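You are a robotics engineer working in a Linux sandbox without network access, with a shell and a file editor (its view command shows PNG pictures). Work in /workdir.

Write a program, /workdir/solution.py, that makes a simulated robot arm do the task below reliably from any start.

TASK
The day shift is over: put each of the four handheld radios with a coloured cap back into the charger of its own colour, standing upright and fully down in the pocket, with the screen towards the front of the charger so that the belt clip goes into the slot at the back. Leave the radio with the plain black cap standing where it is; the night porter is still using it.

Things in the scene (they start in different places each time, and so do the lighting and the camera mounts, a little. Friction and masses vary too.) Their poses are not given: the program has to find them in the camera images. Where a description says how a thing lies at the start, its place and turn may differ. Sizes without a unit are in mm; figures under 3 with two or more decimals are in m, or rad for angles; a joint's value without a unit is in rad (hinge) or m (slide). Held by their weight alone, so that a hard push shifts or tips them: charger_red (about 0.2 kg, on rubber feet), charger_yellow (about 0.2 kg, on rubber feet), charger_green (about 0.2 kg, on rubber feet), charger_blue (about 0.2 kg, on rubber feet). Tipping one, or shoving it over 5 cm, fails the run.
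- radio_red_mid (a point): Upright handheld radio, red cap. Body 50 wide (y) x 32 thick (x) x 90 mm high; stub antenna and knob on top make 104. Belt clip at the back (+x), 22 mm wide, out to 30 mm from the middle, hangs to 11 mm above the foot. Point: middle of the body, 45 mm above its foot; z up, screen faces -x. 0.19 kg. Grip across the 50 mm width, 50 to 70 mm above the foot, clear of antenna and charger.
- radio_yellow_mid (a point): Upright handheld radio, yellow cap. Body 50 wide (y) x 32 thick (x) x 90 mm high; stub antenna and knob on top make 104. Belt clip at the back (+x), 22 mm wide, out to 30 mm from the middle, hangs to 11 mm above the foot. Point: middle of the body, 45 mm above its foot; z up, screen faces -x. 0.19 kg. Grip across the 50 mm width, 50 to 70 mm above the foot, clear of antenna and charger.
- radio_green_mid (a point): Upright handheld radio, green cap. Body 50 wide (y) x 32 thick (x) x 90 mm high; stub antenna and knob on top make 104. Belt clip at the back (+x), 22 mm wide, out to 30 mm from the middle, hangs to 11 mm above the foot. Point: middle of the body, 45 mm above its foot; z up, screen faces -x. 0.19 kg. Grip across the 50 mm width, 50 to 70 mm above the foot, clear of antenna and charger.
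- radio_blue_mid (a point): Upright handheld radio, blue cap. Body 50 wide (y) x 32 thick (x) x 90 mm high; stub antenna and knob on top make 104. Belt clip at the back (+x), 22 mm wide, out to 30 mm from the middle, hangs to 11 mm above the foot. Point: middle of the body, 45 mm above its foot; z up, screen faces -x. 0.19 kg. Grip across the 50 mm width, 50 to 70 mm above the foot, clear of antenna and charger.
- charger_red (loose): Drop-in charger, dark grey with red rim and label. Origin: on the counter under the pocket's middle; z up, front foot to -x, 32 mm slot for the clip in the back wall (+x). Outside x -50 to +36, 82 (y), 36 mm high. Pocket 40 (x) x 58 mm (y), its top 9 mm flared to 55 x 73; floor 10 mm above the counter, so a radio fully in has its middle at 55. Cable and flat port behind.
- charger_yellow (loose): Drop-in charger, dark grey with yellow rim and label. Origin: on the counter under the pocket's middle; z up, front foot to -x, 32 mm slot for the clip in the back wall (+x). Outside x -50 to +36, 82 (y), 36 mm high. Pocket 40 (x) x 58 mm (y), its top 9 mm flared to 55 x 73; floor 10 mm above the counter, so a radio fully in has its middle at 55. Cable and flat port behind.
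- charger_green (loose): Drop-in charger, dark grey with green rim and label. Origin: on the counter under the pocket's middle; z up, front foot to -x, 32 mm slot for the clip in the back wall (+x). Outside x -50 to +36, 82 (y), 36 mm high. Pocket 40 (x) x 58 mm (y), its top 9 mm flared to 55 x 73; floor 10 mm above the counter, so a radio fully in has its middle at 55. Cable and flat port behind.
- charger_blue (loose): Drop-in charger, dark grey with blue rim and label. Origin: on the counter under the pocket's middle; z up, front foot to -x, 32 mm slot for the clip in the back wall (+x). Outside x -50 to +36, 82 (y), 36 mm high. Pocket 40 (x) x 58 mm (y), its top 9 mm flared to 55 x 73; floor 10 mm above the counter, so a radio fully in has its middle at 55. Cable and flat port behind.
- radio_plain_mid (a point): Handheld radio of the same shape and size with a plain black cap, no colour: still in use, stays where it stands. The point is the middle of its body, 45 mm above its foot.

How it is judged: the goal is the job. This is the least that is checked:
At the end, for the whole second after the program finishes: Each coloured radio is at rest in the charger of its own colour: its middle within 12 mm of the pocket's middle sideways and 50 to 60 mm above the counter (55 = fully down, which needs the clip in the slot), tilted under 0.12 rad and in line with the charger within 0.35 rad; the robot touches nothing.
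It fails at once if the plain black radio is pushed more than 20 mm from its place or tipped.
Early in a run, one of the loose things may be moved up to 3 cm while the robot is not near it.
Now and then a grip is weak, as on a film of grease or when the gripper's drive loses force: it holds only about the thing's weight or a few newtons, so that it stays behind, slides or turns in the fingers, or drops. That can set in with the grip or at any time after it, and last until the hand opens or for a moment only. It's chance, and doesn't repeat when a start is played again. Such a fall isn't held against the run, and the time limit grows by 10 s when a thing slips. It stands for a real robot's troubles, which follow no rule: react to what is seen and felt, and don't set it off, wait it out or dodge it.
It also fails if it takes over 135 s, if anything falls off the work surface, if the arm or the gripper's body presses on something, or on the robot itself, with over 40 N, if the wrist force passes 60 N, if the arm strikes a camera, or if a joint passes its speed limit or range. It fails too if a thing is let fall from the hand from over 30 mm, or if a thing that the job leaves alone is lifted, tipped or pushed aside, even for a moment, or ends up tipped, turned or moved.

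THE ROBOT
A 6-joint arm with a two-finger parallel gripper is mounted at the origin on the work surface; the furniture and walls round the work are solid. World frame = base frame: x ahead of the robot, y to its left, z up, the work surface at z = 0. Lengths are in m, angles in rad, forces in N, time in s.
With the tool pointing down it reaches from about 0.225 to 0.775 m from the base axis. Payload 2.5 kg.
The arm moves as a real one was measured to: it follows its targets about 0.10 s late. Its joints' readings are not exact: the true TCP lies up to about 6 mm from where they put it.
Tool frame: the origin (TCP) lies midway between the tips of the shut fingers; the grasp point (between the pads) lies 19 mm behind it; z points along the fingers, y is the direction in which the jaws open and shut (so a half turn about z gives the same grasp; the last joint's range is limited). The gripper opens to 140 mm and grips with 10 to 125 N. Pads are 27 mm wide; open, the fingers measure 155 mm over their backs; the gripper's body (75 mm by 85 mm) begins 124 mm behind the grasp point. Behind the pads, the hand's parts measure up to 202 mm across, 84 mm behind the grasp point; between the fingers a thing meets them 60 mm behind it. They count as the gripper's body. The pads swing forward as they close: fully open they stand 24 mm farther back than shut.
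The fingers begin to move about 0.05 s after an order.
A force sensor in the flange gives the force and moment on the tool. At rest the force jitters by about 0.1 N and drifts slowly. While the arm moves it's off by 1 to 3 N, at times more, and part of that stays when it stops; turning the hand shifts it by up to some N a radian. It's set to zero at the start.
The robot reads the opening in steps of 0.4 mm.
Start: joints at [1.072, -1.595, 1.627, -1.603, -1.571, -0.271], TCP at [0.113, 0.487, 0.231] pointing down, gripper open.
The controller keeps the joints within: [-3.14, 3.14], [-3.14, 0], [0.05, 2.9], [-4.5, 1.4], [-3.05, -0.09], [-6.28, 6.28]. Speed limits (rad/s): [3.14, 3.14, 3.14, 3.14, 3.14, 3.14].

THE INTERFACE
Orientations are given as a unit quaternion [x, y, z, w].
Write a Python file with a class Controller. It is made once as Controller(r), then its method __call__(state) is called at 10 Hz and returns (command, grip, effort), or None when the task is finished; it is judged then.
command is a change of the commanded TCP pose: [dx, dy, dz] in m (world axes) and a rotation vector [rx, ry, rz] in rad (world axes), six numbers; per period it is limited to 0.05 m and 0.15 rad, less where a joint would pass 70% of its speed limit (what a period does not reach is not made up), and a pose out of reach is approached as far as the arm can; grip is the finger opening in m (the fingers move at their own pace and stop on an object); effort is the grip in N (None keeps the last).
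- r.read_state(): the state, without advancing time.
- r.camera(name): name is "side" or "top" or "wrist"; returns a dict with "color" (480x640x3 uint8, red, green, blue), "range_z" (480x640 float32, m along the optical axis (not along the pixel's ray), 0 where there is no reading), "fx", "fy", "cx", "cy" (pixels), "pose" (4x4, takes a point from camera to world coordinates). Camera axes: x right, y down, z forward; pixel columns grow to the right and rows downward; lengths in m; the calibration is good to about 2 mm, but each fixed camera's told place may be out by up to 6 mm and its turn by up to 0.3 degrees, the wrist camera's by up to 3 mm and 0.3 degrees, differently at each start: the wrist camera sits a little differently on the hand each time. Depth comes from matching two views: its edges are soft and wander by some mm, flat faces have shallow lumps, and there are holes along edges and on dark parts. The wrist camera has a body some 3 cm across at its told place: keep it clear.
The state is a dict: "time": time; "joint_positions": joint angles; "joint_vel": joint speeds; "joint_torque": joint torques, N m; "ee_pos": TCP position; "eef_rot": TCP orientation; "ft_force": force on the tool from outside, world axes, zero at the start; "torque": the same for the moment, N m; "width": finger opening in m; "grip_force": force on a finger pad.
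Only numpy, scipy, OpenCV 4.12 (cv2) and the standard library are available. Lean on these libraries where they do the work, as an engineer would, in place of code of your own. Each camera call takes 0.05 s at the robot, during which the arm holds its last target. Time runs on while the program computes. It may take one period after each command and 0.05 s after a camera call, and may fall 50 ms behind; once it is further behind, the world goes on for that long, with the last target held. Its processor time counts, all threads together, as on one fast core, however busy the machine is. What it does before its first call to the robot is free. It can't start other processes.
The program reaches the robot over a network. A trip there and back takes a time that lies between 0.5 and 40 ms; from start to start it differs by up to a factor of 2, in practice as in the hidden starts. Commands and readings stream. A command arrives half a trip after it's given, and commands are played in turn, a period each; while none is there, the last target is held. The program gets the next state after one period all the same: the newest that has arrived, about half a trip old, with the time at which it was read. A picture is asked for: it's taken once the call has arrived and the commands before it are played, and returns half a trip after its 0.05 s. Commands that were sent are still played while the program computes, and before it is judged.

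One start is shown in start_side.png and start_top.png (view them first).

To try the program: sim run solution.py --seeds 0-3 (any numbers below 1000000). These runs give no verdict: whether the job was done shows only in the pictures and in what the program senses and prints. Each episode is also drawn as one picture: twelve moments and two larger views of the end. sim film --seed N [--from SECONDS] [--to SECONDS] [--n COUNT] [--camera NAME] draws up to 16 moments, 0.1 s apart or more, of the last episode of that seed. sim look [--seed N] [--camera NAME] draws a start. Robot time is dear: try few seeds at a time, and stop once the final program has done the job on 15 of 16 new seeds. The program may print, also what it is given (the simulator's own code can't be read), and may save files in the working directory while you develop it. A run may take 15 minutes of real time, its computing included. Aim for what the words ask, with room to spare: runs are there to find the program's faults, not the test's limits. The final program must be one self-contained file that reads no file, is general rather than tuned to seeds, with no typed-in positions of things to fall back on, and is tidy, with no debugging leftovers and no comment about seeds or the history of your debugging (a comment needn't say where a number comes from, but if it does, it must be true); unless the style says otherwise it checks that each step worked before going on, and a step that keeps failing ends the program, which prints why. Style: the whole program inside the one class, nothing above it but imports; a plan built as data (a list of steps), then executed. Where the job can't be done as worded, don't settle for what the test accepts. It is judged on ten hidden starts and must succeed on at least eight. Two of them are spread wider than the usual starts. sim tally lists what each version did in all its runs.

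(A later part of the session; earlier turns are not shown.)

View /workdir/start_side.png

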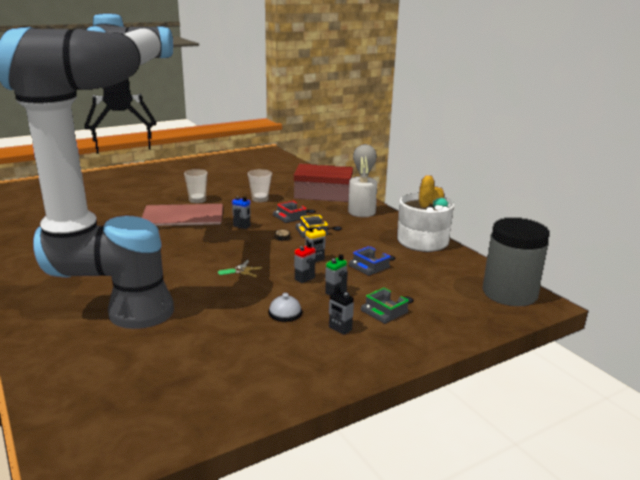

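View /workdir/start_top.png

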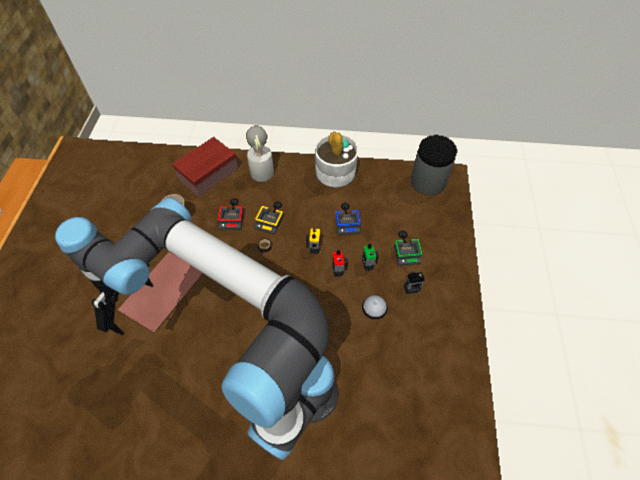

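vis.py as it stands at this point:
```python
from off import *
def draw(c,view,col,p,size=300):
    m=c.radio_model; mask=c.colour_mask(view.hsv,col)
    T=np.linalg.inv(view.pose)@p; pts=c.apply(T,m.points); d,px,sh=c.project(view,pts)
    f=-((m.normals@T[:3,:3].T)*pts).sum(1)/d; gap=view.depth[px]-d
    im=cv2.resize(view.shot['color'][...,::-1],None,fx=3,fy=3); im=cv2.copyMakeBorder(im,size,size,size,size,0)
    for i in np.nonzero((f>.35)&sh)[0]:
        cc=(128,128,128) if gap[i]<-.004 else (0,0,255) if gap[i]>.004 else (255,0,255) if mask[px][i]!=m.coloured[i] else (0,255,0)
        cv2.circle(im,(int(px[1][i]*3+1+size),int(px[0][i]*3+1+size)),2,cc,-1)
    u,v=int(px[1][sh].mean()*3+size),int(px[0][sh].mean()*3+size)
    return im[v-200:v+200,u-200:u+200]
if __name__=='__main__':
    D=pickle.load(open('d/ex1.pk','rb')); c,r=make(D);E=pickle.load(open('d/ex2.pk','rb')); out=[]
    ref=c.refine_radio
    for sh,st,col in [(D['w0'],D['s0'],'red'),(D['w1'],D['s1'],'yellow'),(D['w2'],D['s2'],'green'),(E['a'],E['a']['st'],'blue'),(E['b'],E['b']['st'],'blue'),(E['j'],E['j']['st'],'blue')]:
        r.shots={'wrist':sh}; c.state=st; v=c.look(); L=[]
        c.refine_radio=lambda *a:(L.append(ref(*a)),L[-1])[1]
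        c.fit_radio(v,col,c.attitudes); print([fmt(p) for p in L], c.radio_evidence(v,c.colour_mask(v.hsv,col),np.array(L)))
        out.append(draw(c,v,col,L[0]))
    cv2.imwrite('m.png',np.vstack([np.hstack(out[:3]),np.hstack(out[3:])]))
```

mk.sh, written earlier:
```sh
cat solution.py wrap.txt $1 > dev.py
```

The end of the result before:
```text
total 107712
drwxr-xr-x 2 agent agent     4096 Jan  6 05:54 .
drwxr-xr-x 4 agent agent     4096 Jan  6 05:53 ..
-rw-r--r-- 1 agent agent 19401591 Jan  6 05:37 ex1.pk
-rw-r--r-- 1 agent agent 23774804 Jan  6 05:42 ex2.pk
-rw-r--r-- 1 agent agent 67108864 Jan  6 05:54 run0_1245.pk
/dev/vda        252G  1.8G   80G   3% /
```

```bash
cd /workdir; rm d/run0*; python3 - <<'E'
s=open('wrap.txt').read()
a=s.index("            n=len([f"); b=s.index("            for e in s.ev:")
s=s[:a]+"""            n=f"r{int(time.time())%100000}_{os.getpid()}"; os.mkdir('d/'+n)
            open(f'd/{n}/ev.txt','w').write('\\n'.join(s.ev)+'\\n'); print('log',n)
            pickle.dump(dict(first=s.r.shots[:2],log=s.log,H=s.heights,bare=s.bare),open(f'd/{n}/main.pk','wb'))
            for i,l in enumerate(s.looks): pickle.dump(l,open(f'd/{n}/{i}.pk','wb'))
"""+s[b:]
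open('wrap.txt','w').write(s)
E
sh mk.sh; sim run dev.py --seeds 1-3; cat $(ls -d d/r*|head -1)/ev.txt
```

```text
seed 1: ran (120.0 s, 0.98 s of it while the program computed)
  peaks (forces smoothed over 0.04 s; joint_speed as a share of its limit): {'wrist_N': 13.48, 'joint_speed': 0.45}
  printed:
    61.2 s, insert blue: the charger is not where it was
    72.2 s, insert blue: the radio slips in the fingers
    80.0 s, insert blue: the radio slips in the fingers
    87.5 s, insert blue: the radio slips in the fingers
    95.2 s, insert blue: the radio slips in the fingers
    103.0 s, insert blue: the radio slips in the fingers
    110.8 s, insert blue: the radio slips in the fingers
    118.6 s, insert blue: the radio slips in the fingers
    Giving up: 'insert' keeps failing: the radio slips in the fingers
    log r15062_1309
     18.83     SEATED green [ 0.5 -1.  55.3] ypr [ 2.7 -0.1 -1.8]
     31.77     SEATED yellow [ 1.3 -1.2 55.2] ypr [ 2.9  0.2 -2.2]
     47.19     SEATED red [ 0.  -0.2 55.2] ypr [ 0.  -0.2 -1.6]
seed 2: ran (70.27 s, 0.72 s of it while the program computed)
  peaks (forces smoothed over 0.04 s; joint_speed as a share of its limit): {'wrist_N': 10.14, 'joint_speed': 0.43}
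  printed:
    27.9 s, pick yellow: the radio stayed behind
    68.9 s: all four radios are in their chargers
    log r15031_1312
     19.70     SEATED blue [ 0.9 -3.1 54.9] ypr [-0.  -1.  -4.8]
     41.08     SEATED yellow [-0.6 -2.  55. ] ypr [-0.2 -0.2 -3.5]
     52.99     SEATED red [-0.4 -3.5 55.1] ypr [ 0.7 -0.5 -5.5]
     67.42     SEATED green [-0.7 -2.6 55. ] ypr [-1.3 -1.2 -3.5]
     68.89     SEATED blue [ 1.  -2.3 54.9] ypr [ 1.2 -1.1 -3.7]
seed 3: ran (79.47 s, 0.54 s of it while the program computed)
  peaks (forces smoothed over 0.04 s; joint_speed as a share of its limit): {'wrist_N': 14.16, 'joint_speed': 0.43}
  printed:
    25.0 s, insert blue: the radio slips in the fingers
    32.5 s, insert blue: the radio slips in the fingers
    40.1 s, insert blue: the radio slips in the fingers
    47.7 s, insert blue: the radio slips in the fingers
    55.3 s, insert blue: the radio slips in the fingers
    62.9 s, insert blue: the radio slips in the fingers
    70.6 s, insert blue: the radio slips in the fingers
    78.1 s, insert blue: the radio slips in the fingers
    Giving up: 'insert' keeps failing: the radio slips in the fingers
    log r15017_1311
     19.95     SEATED green [ 0.9 -1.5 55. ] ypr [ 2.  -0.7 -3.1]
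seed 1 drawn, picture: /workdir/pics/film_6_1.png
seed 2 drawn, picture: /workdir/pics/film_6_2.png
seed 3 drawn, picture: /workdir/pics/film_6_3.png
3 run
  0.09 survey
  1.82   look 0 level -2.2 tool [382.4 322.1 349.9] ypr [ 40.1  -5.7 180. ] F [ 0.331 -1.218 -0.363] grip 0.0
  1.82     charger yellow [595.5 294.   -4.4] ypr [9.4 0.  0. ]
  1.82     radio yellow [424.8 255.6  42.3] ypr [165.6   0.    0. ] [0.946 0.054]
  1.82     charger green [609.7 100.3  -4.3] ypr [18.6  0.   0. ]
  3.18   look 1 level -2.1 tool [486.8 114.  349.9] ypr [  13.2   -5.7 -180. ] F [ 0.484 -1.773 -0.147] grip 0.0
  3.18     charger red [641.8 -74.8  -4.4] ypr [4.6 0.  0. ]
  3.18     radio red [426.4 -20.4  42.4] ypr [129.   0.   0.] [0.814 0.175]
  3.18     radio blue [ 447.1 -210.7   41.9] ypr [12.5  0.   0. ] [0.844 0.141]
  4.54   look 2 level -2.1 tool [ 486.8 -113.9  349.9] ypr [ -13.2   -5.7 -180. ] F [-0.32  -2.076 -0.133] grip 0.0
  4.54     radio green [ 376.  -359.4   41.5] ypr [83.5  0.   0. ] [0.78  0.118]
  5.91   look 3 level -2.2 tool [ 382.4 -322.1  349.9] ypr [ -40.1   -5.7 -180. ] F [-0.8   -2.593 -0.627] grip 0.0
  5.91     charger blue [ 591.4 -273.2   -2.3] ypr [10.8  0.   0. ]
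  5.91     grasp (2.0, 0.07, '[ 7.  0. -6.] ypr [ 90.   0. 180.]')
  5.91     grasp (0.0, 0.07400000000000001, '[ 0.  0. -6.] ypr [  0.   0. 180.]')
  5.91     grasp (0.0, 0.07400000000000001, '[ 0.  0. -6.] ypr [  0.   0. 180.]')
  5.91     grasp (0.0, 0.07400000000000001, '[ 0.  0. -6.] ypr [  0.   0. 180.]')
  5.91 locate green
  8.17   look 4 level -2.2 tool [ 372.5 -389.2  140. ] ypr [  83.4   -0.  -180. ] F [-0.321  0.09  -0.147] grip 0.0
  8.17     radio green [ 372.9 -358.5   42.9] ypr [82.6  0.   0. ] [0.935 0.054]
  8.17 pick green
  8.17     grasp (0.0, 0.07400000000000001, '[ 0. -0. -6.] ypr [  0.   0. 180.]')
 11.23   look 5 level -2.0 tool [ 372.9 -358.4   51.7] ypr [  82.6   -0.  -180. ] F [-0.269 -0.354 -3.021] grip 20.1
 11.23     held [ 0.1 -0.3 -6. ] ypr [ -0.   0. 180.]
 11.23 insert green
 15.66   look 6 level -2.1 tool [571.5  87.2  93.8] ypr [  18.7    0.  -180. ] F [ 0.599 -1.98  -2.184] grip 20.1
 15.66     held [ 0.  -0.2 -5.9] ypr [ -0.   0. 180.]
 15.66     charger green [607.4  97.7  -2.4] ypr [17.9  0.   0. ]
 16.32   look 7 level -2.2 tool [607.2  97.5  93.5] ypr [  17.9    0.  -180. ] F [-0.048 -1.761 -2.502] grip 20.1
 16.32     held [ 0.7  0.8 -6. ] ypr [ -0.   0. 180.]
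 16.32     charger green [607.6  97.3  -2.2] ypr [18.7  0.   0. ]
 16.32 lower
 18.28   look 8 level -2.2 tool [606.7  97.8  47.4] ypr [  18.7   -0.  -180. ] F [ 0.52  -1.99   1.022] grip 20.4
 18.28     cap moved [ 1.356 -5.923  1.006]
 18.28     held [ 0.2 -0.3 -5.9] ypr [ -0.   0. 180.]
 18.28 release
 19.35 check green
 19.35 locate green
 19.95   look 9 level -2.2 tool [578.3  88.5 140.1] ypr [ 18.7  -0.  180. ] F [ 1.034 -1.26  -0.198] grip 0.0
 19.95     radio green [608.   96.6  52.6] ypr [20.  -0.7 -3.1] [0.881 0.119]
 19.95     charger green [606.6  97.8  -2.4] ypr [18.1  0.   0. ]
 19.95     SEATED green [ 0.9 -1.5 55. ] ypr [ 2.  -0.7 -3.1]
 19.95 locate blue
 21.57   look 10 level -2.1 tool [ 417.8 -217.2  140. ] ypr [ 12.4   0.  180. ] F [ 0.546 -1.761 -0.274] grip 0.0
 21.57     radio blue [ 442.8 -209.1   42.7] ypr [12.4  0.   0. ] [0.957 0.043]
 21.57 pick blue
 21.57     grasp (0.0, 0.07400000000000001, '[ 0.  0. -6.] ypr [  0.   0. 180.]')
 24.63   look 11 level -2.0 tool [ 442.8 -209.1   51.6] ypr [  12.4    0.  -180. ] F [ 0.403 -1.942 -2.456] grip 20.0
 24.63     held [ 0.1 -0.3 -6.2] ypr [   0.    0. -180.]
 24.63 insert blue
 25.00     cap moved [-10.737   9.795  -0.766]
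 25.00 SETBACK insert blue the radio slips in the fingers
 25.00 free_hand blue
 25.27   look 12 level -2.0 tool [ 447.4 -212.4   84. ] ypr [  12.4    0.  -180. ] F [ 0.505 -1.716 -2.436] grip 20.0
 25.27     cap moved [-25.519  28.916  -1.794]
 25.27     held [ 0.  -0.3 -6.2] ypr [   0.    0. -180.]
 25.83   look 13 level -2.0 tool [ 446.  -206.3   91.7] ypr [  12.4    0.  -180. ] F [ 0.494 -1.976 -2.054] grip 20.0
 25.83     cap moved [-0.959  2.04  -0.066]
 25.83     held [ 0.1 -0.3 -6.1] ypr [   0.    0. -180.]
 25.83 lower
 27.49 release
 28.59 locate blue
 29.09   look 14 level -2.1 tool [ 416.9 -212.5  140.1] ypr [ 12.4  -0.  180. ] F [ 0.785 -1.921 -0.214] grip 0.0
 29.09     radio blue [ 446.1 -205.9   42.6] ypr [12.3  0.  -0. ] [0.914 0.086]
 29.09 pick blue
 29.09     grasp (0.0, 0.07400000000000001, '[ 0.  0. -6.] ypr [  0.   0. 180.]')
 32.16   look 15 level -2.0 tool [ 446.1 -205.9   51.5] ypr [  12.3    0.  -180. ] F [ 0.521 -1.825 -2.46 ] grip 20.0
 32.16     held [ 0.  -0.2 -6.3] ypr [  0.   0. 180.]
 32.16 insert blue
 32.52     cap moved [-11.5    10.018  -0.8  ]
 32.52 SETBACK insert blue the radio slips in the fingers
 32.52 free_hand blue
 32.79   look 16 level -2.0 tool [ 450.  -209.8   83.9] ypr [  12.3    0.  -180. ] F [ 0.322 -1.607 -1.847] grip 20.0
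 32.79     cap moved [-26.797  29.321  -2.112]
 32.79     held [-0.1 -0.2 -6.3] ypr [  0.   0. 180.]
 33.36   look 17 level -2.1 tool [ 446.1 -206.1   91.6] ypr [  12.3    0.  -180. ] F [ 0.785 -2.173 -2.136] grip 20.0
 33.36     cap moved [-1.504  2.463 -0.109]
 33.36     held [-0.1 -0.3 -6.3] ypr [  0.   0. 180.]
 33.36 lower
 35.02 release
 36.12 locate blue
 36.62   look 18 level -2.1 tool [ 416.9 -212.4  140.1] ypr [ 12.3  -0.  180. ] F [ 0.477 -1.687 -0.193] grip 0.0
 36.62     radio blue [ 446.3 -206.1   42.6] ypr [12.4  0.   0. ] [0.871 0.118]
 36.62 pick blue
 36.62     grasp (0.0, 0.07400000000000001, '[ 0.  0. -6.] ypr [  0.   0. 180.]')
 39.76   look 19 level -2.0 tool [ 446.3 -206.    51.5] ypr [  12.4    0.  -180. ] F [ 0.301 -2.083 -1.973] grip 20.0
 39.76     held [-0.1 -0.2 -6.3] ypr [   0.    0. -180.]
 39.76 insert blue
 40.12     cap moved [-12.423  11.21   -1.103]
 40.12 SETBACK insert blue the radio slips in the fingers
 40.12 free_hand blue
 40.38   look 20 level -2.0 tool [ 450.2 -210.    84.9] ypr [  12.4    0.  -180. ] F [ 0.142 -1.77  -2.459] grip 20.0
 40.38     cap moved [-27.349  30.339  -2.236]
 40.38     held [-0.2 -0.2 -6.3] ypr [   0.    0. -180.]
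 41.01   look 21 level -2.0 tool [ 446.3 -206.2   91.6] ypr [  12.4    0.  -180. ] F [ 0.652 -1.97  -2.308] grip 20.0
 41.01     held [-0.1 -0.3 -6.3] ypr [   0.    0. -180.]
 41.01 lower
 42.67 release
 43.77 locate blue
 44.27   look 22 level -2.1 tool [ 416.9 -212.5  140.1] ypr [ 12.4  -0.  180. ] F [ 0.831 -1.682 -0.279] grip 0.0
 44.27     radio blue [ 446.5 -206.    42.6] ypr [12.1  0.   0. ] [0.925 0.075]
 44.27 pick blue
 44.27     grasp (0.0, 0.07400000000000001, '[ 0.  0. -6.] ypr [  0.   0. 180.]')
 47.34   look 23 level -2.0 tool [ 446.5 -206.    51.5] ypr [  12.1    0.  -180. ] F [ 0.404 -2.239 -2.555] grip 20.0
 47.34     held [-0.1 -0.3 -6.3] ypr [  0.   0. 180.]
 47.34 insert blue
 47.71     cap moved [-11.159   9.537  -1.098]
 47.71 SETBACK insert blue the radio slips in the fingers
 47.71 free_hand blue
 47.98   look 24 level -2.0 tool [ 450.4 -210.    83.9] ypr [  12.1    0.  -180. ] F [ 0.402 -1.479 -2.271] grip 20.0
 47.98     cap moved [-26.57   28.916  -2.167]
 47.98     held [-0.2 -0.2 -6.2] ypr [  0.   0. 180.]
 48.60   look 25 level -2.0 tool [ 446.2 -206.2   91.6] ypr [  12.1    0.  -180. ] F [ 0.445 -1.589 -2.029] grip 20.0
 48.60     cap moved [-1.405  2.219 -0.114]
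 48.60     held [-0.1 -0.2 -6.2] ypr [  0.   0. 180.]
 48.60 lower
 50.27 release
 51.37 locate blue
 51.87   look 26 level -2.1 tool [ 416.8 -212.3  140.1] ypr [ 12.1  -0.  180. ] F [ 0.783 -1.585 -0.191] grip 0.0
 51.87     radio blue [ 446.5 -205.9   42.6] ypr [11.7  0.  -0. ] [0.914 0.086]
 51.87 pick blue
 51.87     grasp (0.0, 0.07400000000000001, '[ 0.  0. -6.] ypr [  0.   0. 180.]')
 54.93   look 27 level -2.0 tool [ 446.4 -205.8   51.5] ypr [  11.7    0.  -180. ] F [ 0.46  -2.218 -2.344] grip 20.0
 54.93     held [-0.2 -0.2 -6.2] ypr [   0.    0. -180.]
 54.93 insert blue
 55.30     cap moved [-11.368   9.855  -1.023]
 55.30 SETBACK insert blue the radio slips in the fingers
 55.30 free_hand blue
 55.57   look 28 level -2.0 tool [ 450.3 -209.9   83.9] ypr [  11.7    0.  -180. ] F [ 0.093 -1.876 -2.271] grip 20.0
 55.57     cap moved [-26.402  29.18   -2.076]
 55.57     held [-0.2 -0.3 -6.2] ypr [   0.    0. -180.]
 56.18   look 29 level -2.0 tool [ 446.2 -206.2   91.6] ypr [  11.7    0.  -180. ] F [ 0.435 -1.929 -2.191] grip 20.0
 56.18     cap moved [-1.064  1.91  -0.238]
 56.18     held [-0.1 -0.3 -6.3] ypr [   0.    0. -180.]
 56.18 lower
 57.85 release
 58.95 locate blue
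 59.45   look 30 level -2.0 tool [ 416.8 -212.1  140.1] ypr [ 11.7  -0.  180. ] F [ 0.741 -2.198 -0.025] grip 0.0
 59.45     radio blue [ 446.1 -205.9   42.7] ypr [11.5  0.  -0. ] [0.892 0.097]
 59.45 pick blue
 59.45     grasp (0.0, 0.07400000000000001, '[-0.  0. -6.] ypr [  0.   0. 180.]')
 62.51   look 31 level -2.0 tool [ 446.1 -205.9   51.6] ypr [  11.5    0.  -180. ] F [ 0.199 -1.768 -2.148] grip 20.0
 62.51     held [-0.1 -0.2 -6.2] ypr [  0.   0. 180.]
 62.51 insert blue
 62.88     cap moved [-10.611   9.371  -0.895]
 62.88 SETBACK insert blue the radio slips in the fingers
 62.88 free_hand blue
 63.14   look 32 level -2.0 tool [ 450.1 -209.9   84. ] ypr [  11.5    0.  -180. ] F [ 0.146 -1.734 -2.048] grip 20.0
 63.14     cap moved [-25.68   28.464  -2.105]
 63.14     held [ 0.  -0.2 -6.1] ypr [  0.   0. 180.]
 63.77   look 33 level -2.0 tool [ 446.  -206.2   91.7] ypr [  11.5    0.  -180. ] F [ 0.62  -1.868 -2.15 ] grip 20.0
 63.77     cap moved [-1.321  2.411  0.026]
 63.77     held [ 0.1 -0.3 -6.2] ypr [  0.   0. 180.]
 63.77 lower
 65.48 release
 66.58 locate blue
 67.08   look 34 level -2.1 tool [ 416.8 -212.   140.1] ypr [ 11.5  -0.  180. ] F [ 0.907 -1.804 -0.076] grip 0.0
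 67.08     radio blue [ 446.2 -205.9   42.6] ypr [10.8  0.   0. ] [0.925 0.075]
 67.08 pick blue
 67.08     grasp (0.0, 0.07400000000000001, '[ 0.  0. -6.] ypr [  0.   0. 180.]')
 70.15   look 35 level -1.9 tool [ 446.2 -205.9   51.5] ypr [  10.8    0.  -180. ] F [ 0.653 -1.767 -2.322] grip 20.1
 70.15     held [ 0.  -0.3 -6.3] ypr [ -0.   0. 180.]
 70.15 insert blue
 70.57     cap moved [-11.284  10.375  -0.808]
 70.57 SETBACK insert blue the radio slips in the fingers
 70.57 free_hand blue
 70.83   look 36 level -2.0 tool [ 450.1 -209.9   83.9] ypr [  10.8    0.  -180. ] F [ 0.195 -1.717 -2.125] grip 20.1
 70.83     cap moved [-26.282  29.846  -2.13 ]
 70.83     held [ 0.1 -0.2 -6.2] ypr [ -0.   0. 180.]
 71.39   look 37 level -2.0 tool [ 445.9 -206.2   91.7] ypr [  10.8    0.  -180. ] F [ 0.451 -1.928 -2.424] grip 20.1
 71.39     cap moved [-1.527  2.496 -0.063]
 71.39     held [ 0.1 -0.2 -6.2] ypr [ -0.   0. 180.]
 71.39 lower
 73.06 release
 74.16 locate blue
 74.66   look 38 level -2.1 tool [ 416.7 -211.7  140.1] ypr [ 10.8  -0.  180. ] F [ 1.208 -1.95  -0.268] grip 0.0
 74.66     radio blue [ 446.2 -206.    42.6] ypr [10.5  0.  -0. ] [0.903 0.097]
 74.66 pick blue
 74.66     grasp (0.0, 0.07400000000000001, '[ 0.  0. -6.] ypr [  0.   0. 180.]')
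 77.72   look 39 level -2.0 tool [ 446.1 -205.9   51.5] ypr [  10.5    0.  -180. ] F [ 0.153 -2.091 -2.316] grip 20.0
 77.72     held [ 0.1 -0.2 -6.3] ypr [   0.    0. -180.]
 77.72 insert blue
 78.09     cap moved [-10.952  10.005  -0.947]
```

```bash
cd /workdir; grep -B14 "not where" d/r15062*/ev.txt; grep -B6 -A6 "stayed" d/r15031*/ev.txt; grep -B3 "SEATED" d/r15031*/ev.txt | grep look; cat > lg.py <<'E'
from vis import *
import glob
def load(name):
    d=glob.glob(f'd/{name}*')[0]; M=pickle.load(open(d+'/main.pk','rb'))
    c,r=make({'log':[M['first'][0][2]],'wrist':M['first'][0][1],'top':M['first'][1][1]})
    def view(i):
        sh,st=pickle.load(open(f'{d}/{i}.pk','rb')); r.shots={'wrist':sh}; c.state=st; c.target=c.tool_pose(); return c.look()
    return c,view,M
def masked(c,v,col):
    im=v.shot['color'][...,::-1].copy(); o=im.copy(); o[c.colour_mask(v.hsv,col)]=(255,0,255); return np.hstack([im,o])
E
python3 -c "
from lg import *
c,view,M=load('r15017'); o=[masked(c,view(i),'blue') for i in (11,12)]
v=view(11); m=c.colour_mask(v.hsv,'blue'); print(np.percentile(v.hsv[m],[5,25,50,75,95],axis=0)); v=view(12); m=c.colour_mask(v.hsv,'blue'); print(np.percentile(v.hsv[m],[5,25,50,75,95],axis=0))
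c,view,M=load('r15031'); o+=[masked(c,view(9),'blue')]
cv2.imwrite('m.png',np.vstack(o))"
```

View /workdir/m.png

```text
 47.19     charger red [505.2 336.3  -3.7] ypr [10.1  0.   0. ]
 47.19     SEATED red [ 0.  -0.2 55.2] ypr [ 0.  -0.2 -1.6]
 47.19 locate blue
 49.76   look 23 level -3.2 tool [453.5  79.4 285.9] ypr [  72.9   -0.  -180. ] F [-0.379 -0.066  0.897] grip 0.0
 49.76     radio blue [458.3 107.4  41.4] ypr [75.5  0.   0. ] [0.914 0.086]
 49.76 pick blue
 49.76     grasp (0.5, 0.07400000000000001, '[ 0.  0. -6.] ypr [180.   0. 180.]')
 56.12   look 24 level -3.0 tool [458.2 107.4  50.3] ypr [-104.4   -0.   180. ] F [-6.687  9.521 -2.305] grip 20.0
 56.12     held [-3.3 -0.4 -6.3] ypr [180.   0. 180.]
 56.12 insert blue
 60.43   look 25 level -3.3 tool [ 566.2 -231.    93.5] ypr [-177.4   -0.   180. ] F [-0.375  9.113 -2.123] grip 20.1
 60.43     held [-2.9  0.4 -6.3] ypr [180.   0. 180.]
 61.20   look 26 level -3.2 tool [ 516.8 -234.    90.3] ypr [-177.5   -0.   180. ] F [ 0.153  9.398 -1.849] grip 20.1
 61.20     held [-3.4 -0.3 -6.2] ypr [180.   0. 180.]
 61.20 SETBACK insert blue the charger is not where it was
 23.53     radio yellow [ 448.3 -238.    41.4] ypr [-104.9    0.     0. ] [0.881 0.119]
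 23.53 pick yellow
 23.53     grasp (0.0, 0.07400000000000001, '[-0.  0. -6.] ypr [  0.   0. 180.]')
 26.67   look 11 level -3.1 tool [ 448.3 -237.9   50.2] ypr [-104.9    0.   180. ] F [-3.795  1.005 -2.363] grip 20.0
 26.67     held [ 0.7 -0.1  8.5] ypr [  0.   0. 180.]
 26.93 release
 27.93 SETBACK pick yellow the radio stayed behind
 27.93 free_hand yellow
 27.93 release
 28.63 locate yellow
 29.23   look 12 level -3.0 tool [ 455.9 -209.6  140.7] ypr [-104.9    0.   180. ] F [-3.898  1.284  0.643] grip 0.0
 29.23     radio yellow [ 449.1 -237.7   41.4] ypr [-104.8    0.     0. ] [0.881 0.119]
 29.23 pick yellow
 19.70   look 9 level -3.1 tool [ 440.3 -403.8  140.1] ypr [  4.9  -0.  180. ] F [-1.943 -1.378 -0.142] grip 0.0
 41.08   look 17 level -3.2 tool [589.9 202.1 140.1] ypr [ -14.7   -0.  -180. ] F [-2.349 -1.333 -0.108] grip 0.0
 52.99   look 23 level -3.2 tool [507.5 431.7 140.2] ypr [  18.3   -0.  -180. ] F [-1.364 -1.269  0.044] grip 0.0
 67.42   look 29 level -3.2 tool [ 636.6 -195.3  140.1] ypr [ 15.1  -0.  180. ] F [-1.464 -0.945 -0.232] grip 0.0
 68.89   look 30 level -3.1 tool [ 440.6 -406.   140. ] ypr [   4.7    0.  -180. ] F [-1.754 -1.21   0.025] grip 0.0
[[101. 147. 187.]
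 [108. 178. 206.]
 [112. 203. 212.]
 [112. 207. 255.]
 [113. 211. 255.]]
[[101. 148. 185.]
 [111. 191. 205.]
 [112. 204. 211.]
 [112. 207. 217.]
 [113. 211. 255.]]
```

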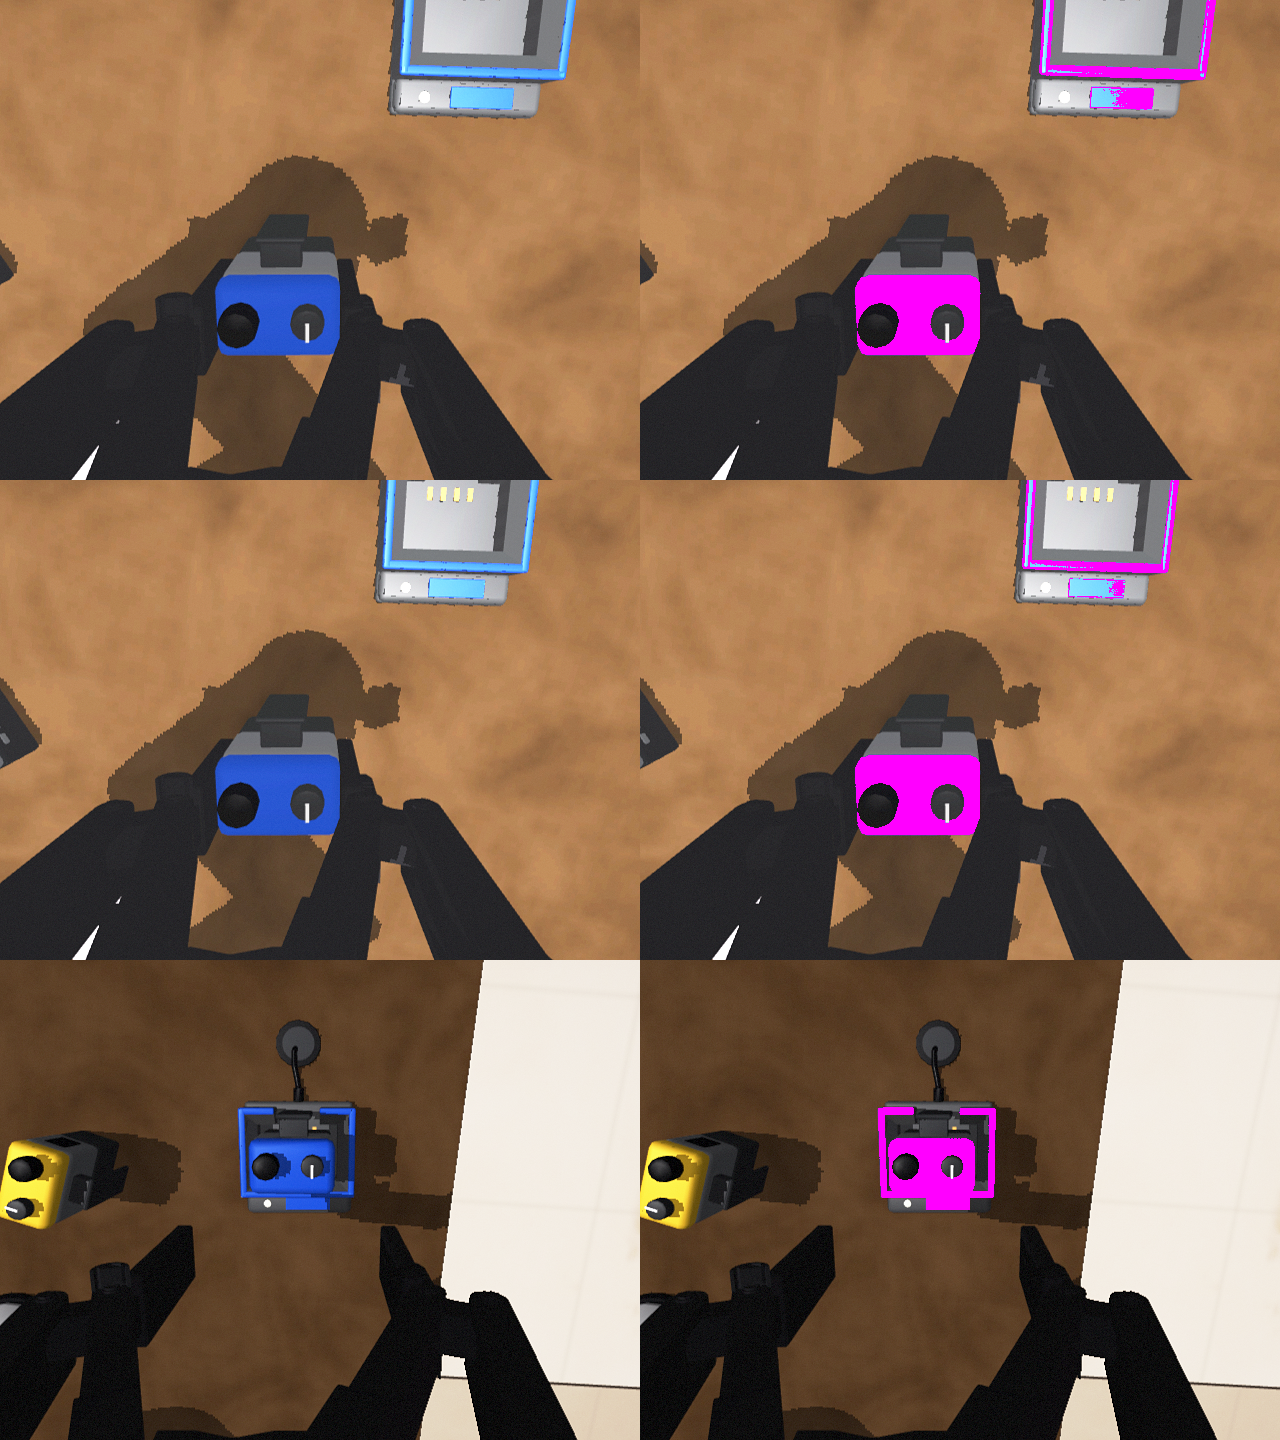

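```bash
cd /workdir; grep -E "look|held" d/r15062*/ev.txt | head -50; python3 -c "
from lg import *
o=[]
for n in ('r15062','r15031'):
  c,view,M=load(n); H=M['H']
  o.append(np.vstack([cv2.applyColorMap(np.clip(H/.2*255,0,255).astype('u1'),cv2.COLORMAP_TURBO)[::-1,::-1],np.dstack([M['bare'].astype('u1')*255]*3)[::-1,::-1]]))
cv2.imwrite('m.png',cv2.resize(np.hstack(o),None,fx=2,fy=2,interpolation=0))"
```

View /workdir/m.png

```text
  1.82   look 0 level -3.6 tool [382.4 322.1 349.9] ypr [ 40.1  -5.7 180. ] F [-4.145 -1.045 -0.625] grip 0.0
  3.37   look 1 level -3.6 tool [486.8 114.  349.9] ypr [  13.2   -5.7 -180. ] F [-6.832 -0.064 -0.273] grip 0.0
  5.03   look 2 level -3.6 tool [ 486.8 -113.9  349.9] ypr [ -13.2   -5.7 -180. ] F [-8.277  1.554 -0.277] grip 0.0
  6.40   look 3 level -3.6 tool [ 382.4 -322.1  349.9] ypr [ -40.1   -5.7 -180. ] F [-9.406  4.308 -0.218] grip 0.0
  8.47   look 4 level -3.2 tool [ 317.3 -370.5  149. ] ypr [  65.1   -0.  -180. ] F [-0.766 -0.467  0.505] grip 0.0
 11.53   look 5 level -3.0 tool [ 327.8 -341.7   50.8] ypr [  65.   -0. -180.] F [-0.589 -0.719 -1.888] grip 20.1
 11.53     held [-0.1 -0.3 -6. ] ypr [  0.   0. 180.]
 14.58   look 6 level -3.2 tool [ 555.6 -114.8   92.6] ypr [  12.3    0.  -180. ] F [-6.43  -0.611 -1.833] grip 20.1
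 14.58     held [-0.1 -0.2 -6. ] ypr [  0.   0. 180.]
 15.25   look 7 level -3.3 tool [ 591.3 -107.3   92.3] ypr [  12.2    0.  -180. ] F [-6.217 -0.225 -2.084] grip 20.1
 15.25     held [ 0.5  0.6 -6. ] ypr [  0.   0. 180.]
 17.22   look 8 level -3.2 tool [ 591.4 -107.5   46.3] ypr [ 12.6  -0.  180. ] F [-6.083 -0.272  1.334] grip 20.2
 17.22     held [ 0.1  0.4 -6. ] ypr [  0.   0. 180.]
 18.83   look 9 level -3.4 tool [ 562.4 -114.5  140.1] ypr [ 12.6  -0.  180. ] F [-5.897 -0.132  0.06 ] grip 0.0
 20.90   look 10 level -3.2 tool [525. -62. 140.] ypr [127.1   0.  180. ] F [2.549 3.688 0.022] grip 0.0
 23.96   look 11 level -3.0 tool [503.5 -39.6  50.8] ypr [ 127.   -0. -180.] F [ 2.684  4.516 -2.337] grip 20.2
 23.96     held [ 0.1 -0.2 -6. ] ypr [   0.    0. -180.]
 27.43   look 12 level -3.4 tool [664.7  22.4  93.5] ypr [  20.1    0.  -180. ] F [-5.809 -0.562 -1.833] grip 20.2
 27.43     held [ 0.1 -0.1 -5.9] ypr [   0.    0. -180.]
 28.15   look 13 level -3.4 tool [701.4  32.2  92.7] ypr [  20.    0. -180.] F [-5.173 -0.477 -1.633] grip 20.2
 28.15     held [ 0.3  0.5 -5.9] ypr [   0.    0. -180.]
 30.12   look 14 level -3.4 tool [701.8  31.9  46.3] ypr [ 20.1  -0.  180. ] F [-5.69  -0.684  1.418] grip 20.4
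 30.12     held [ 0.3  0.4 -5.9] ypr [   0.    0. -180.]
 31.77   look 15 level -3.5 tool [674.   21.2 140.1] ypr [ 20.1  -0.  180. ] F [-4.93  -0.263 -0.065] grip 0.0
 34.74   look 16 level -3.4 tool [435.4 388.  162.2] ypr [144.8   0.  180. ] F [ 2.156  5.979 -0.381] grip 0.0
 35.30   look 17 level -3.3 tool [431.7 367.6 141.5] ypr [ 144.3   -0.  -180. ] F [2.194 6.422 0.249] grip 0.0
 38.37   look 18 level -3.1 tool [407.  385.   50.6] ypr [ 144.7   -0.  -180. ] F [ 2.4    5.814 -2.455] grip 20.2
 38.37     held [-0.3 -0.2 -5.9] ypr [   0.    0. -180.]
 42.11   look 19 level -3.3 tool [466.  329.6 162.3] ypr [ 10.3   0.  180. ] F [-6.372  0.4   -1.973] grip 20.1
 42.11     held [ 0.3  0.2 -6. ] ypr [   0.    0. -180.]
 42.87   look 20 level -3.4 tool [504.9 336.3 162. ] ypr [ 10.2   0.  180. ] F [-6.826 -0.745 -2.77 ] grip 20.1
 42.87     held [ 0.4  0.2 -6. ] ypr [   0.    0. -180.]
 45.53   look 21 level -3.3 tool [505.6 335.9  46.3] ypr [ 10.  -0. 180.] F [-6.453 -0.61   1.771] grip 20.5
 45.53     held [ 0.5  0.9 -5.9] ypr [   0.    0. -180.]
 47.19   look 22 level -3.4 tool [476.8 329.9 140.2] ypr [ 10.   0. 180.] F [-6.105 -0.15   0.243] grip 0.0
 49.76   look 23 level -3.2 tool [453.5  79.4 285.9] ypr [  72.9   -0.  -180. ] F [-0.379 -0.066  0.897] grip 0.0
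 56.12   look 24 level -3.0 tool [458.2 107.4  50.3] ypr [-104.4   -0.   180. ] F [-6.687  9.521 -2.305] grip 20.0
 56.12     held [-3.3 -0.4 -6.3] ypr [180.   0. 180.]
 60.43   look 25 level -3.3 tool [ 566.2 -231.    93.5] ypr [-177.4   -0.   180. ] F [-0.375  9.113 -2.123] grip 20.1
 60.43     held [-2.9  0.4 -6.3] ypr [180.   0. 180.]
 61.20   look 26 level -3.2 tool [ 516.8 -234.    90.3] ypr [-177.5   -0.   180. ] F [ 0.153  9.398 -1.849] grip 20.1
 61.20     held [-3.4 -0.3 -6.2] ypr [180.   0. 180.]
 61.37   look 27 level -3.2 tool [ 516.8 -234.    90.2] ypr [-177.5   -0.   180. ] F [ 0.196  9.099 -1.898] grip 20.1
 61.37     held [-3.4 -0.3 -6.2] ypr [180.   0. 180.]
 61.93   look 28 level -3.2 tool [ 506.5 -237.8   90.4] ypr [-177.5   -0.   180. ] F [ 0.465  9.54  -1.682] grip 20.1
 61.93     held [-3.6 -0.3 -6.3] ypr [180.   0. 180.]
 67.20   look 29 level -3.7 tool [ 461.2 -216.6  260. ] ypr [-25.2  -5.7 180. ] F [-8.8    2.596 -0.34 ] grip 0.0
 68.26   look 30 level -3.4 tool [ 480.  -239.3  202.5] ypr [   2.5    0.  -180. ] F [-6.957  0.536  0.495] grip 0.0
 71.83   look 31 level -3.2 tool [ 506.4 -237.1   50.1] ypr [   2.5    0.  -180. ] F [-6.653  0.254 -2.078] grip 20.1
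 71.83     held [ 0.  -0.2 -6.4] ypr [   0.    0. -180.]
```

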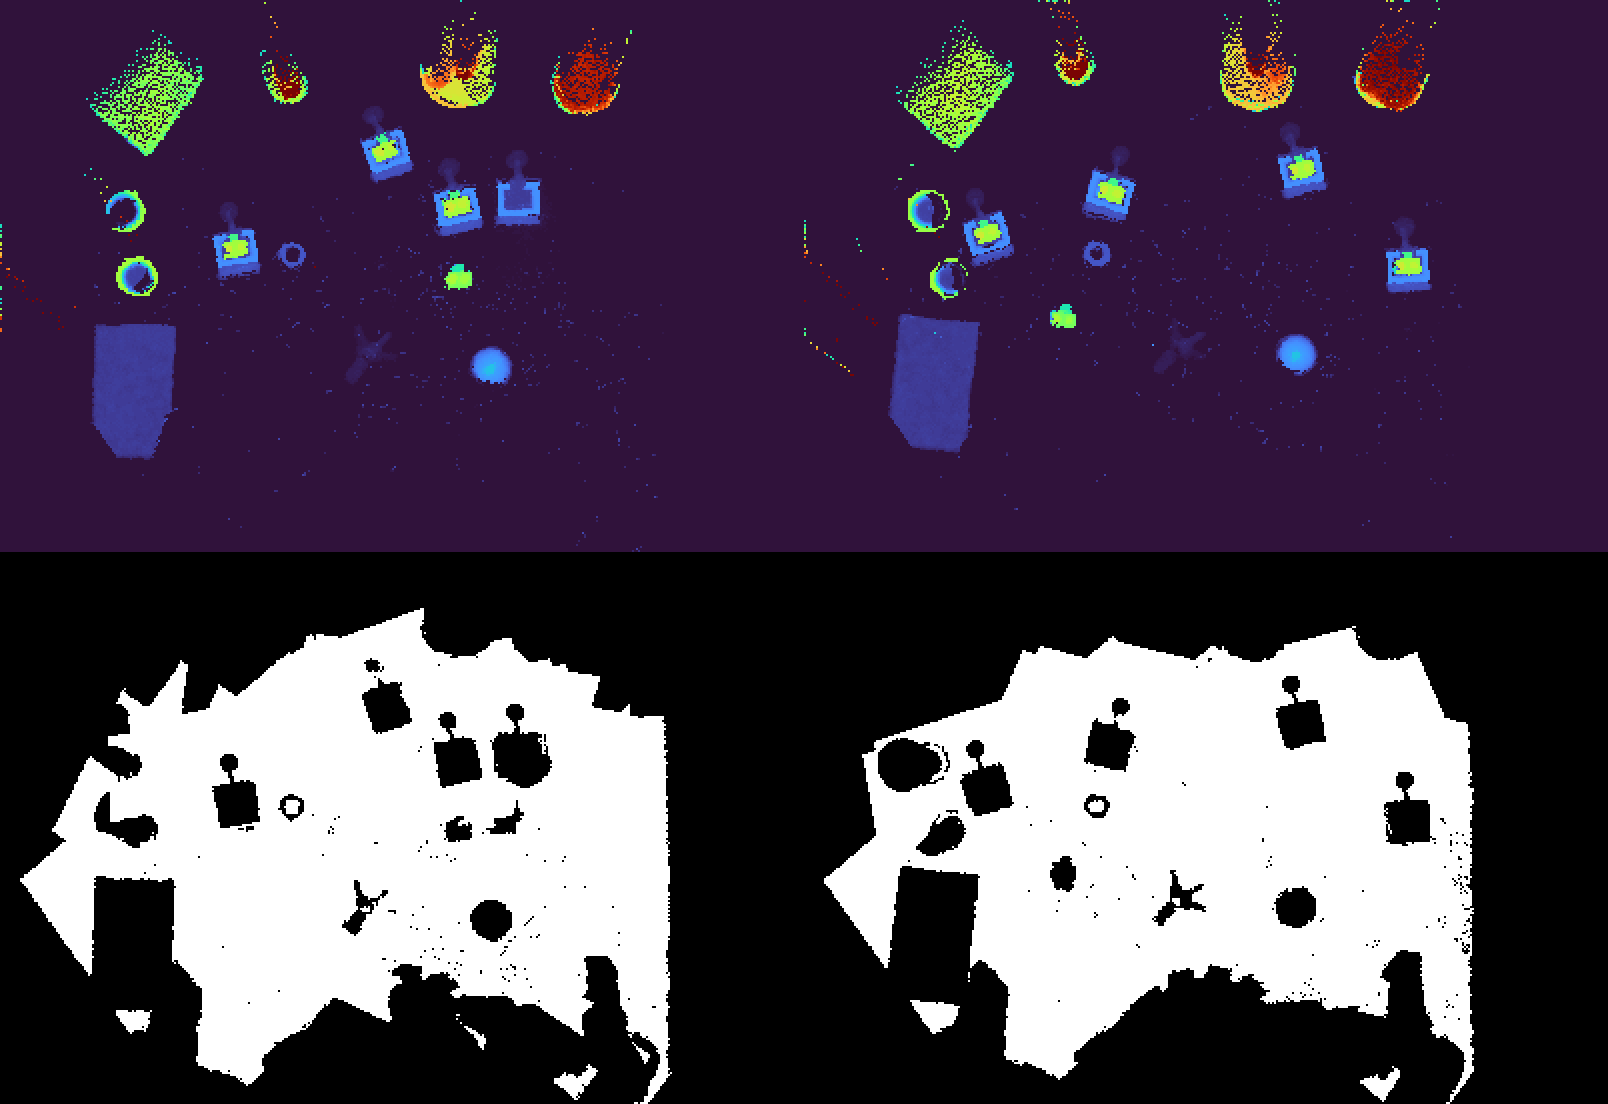

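```bash
cd /workdir; cat > ph.py <<'E'
from lg import *
import sys
c,view,M=load('r15062')
for i in range(11):
    if i in (5,6,7,8): continue
    v=view(i); m=v.clean&~v.hand&(v.height>.125)&(np.hypot(v.points[...,0],v.points[...,1])<.74)
    print(i,m.sum(),(c.heights[(np.hypot(*c.cell_xy.transpose(2,0,1))<.72)]>.125).sum())
    if m.any(): print(np.c_[np.argwhere(m),c.apply(np.linalg.inv(v.tool),v.points[m]),v.depth[m]][::m.sum()//6+1])
E
python3 ph.py
```

```text
0 0 0
1 1 1
[[332.      64.       0.0065  -0.0679  -0.0757   0.1597]]
2 0 1
3 0 1
4 0 1
9 0 1
10 0 1
```

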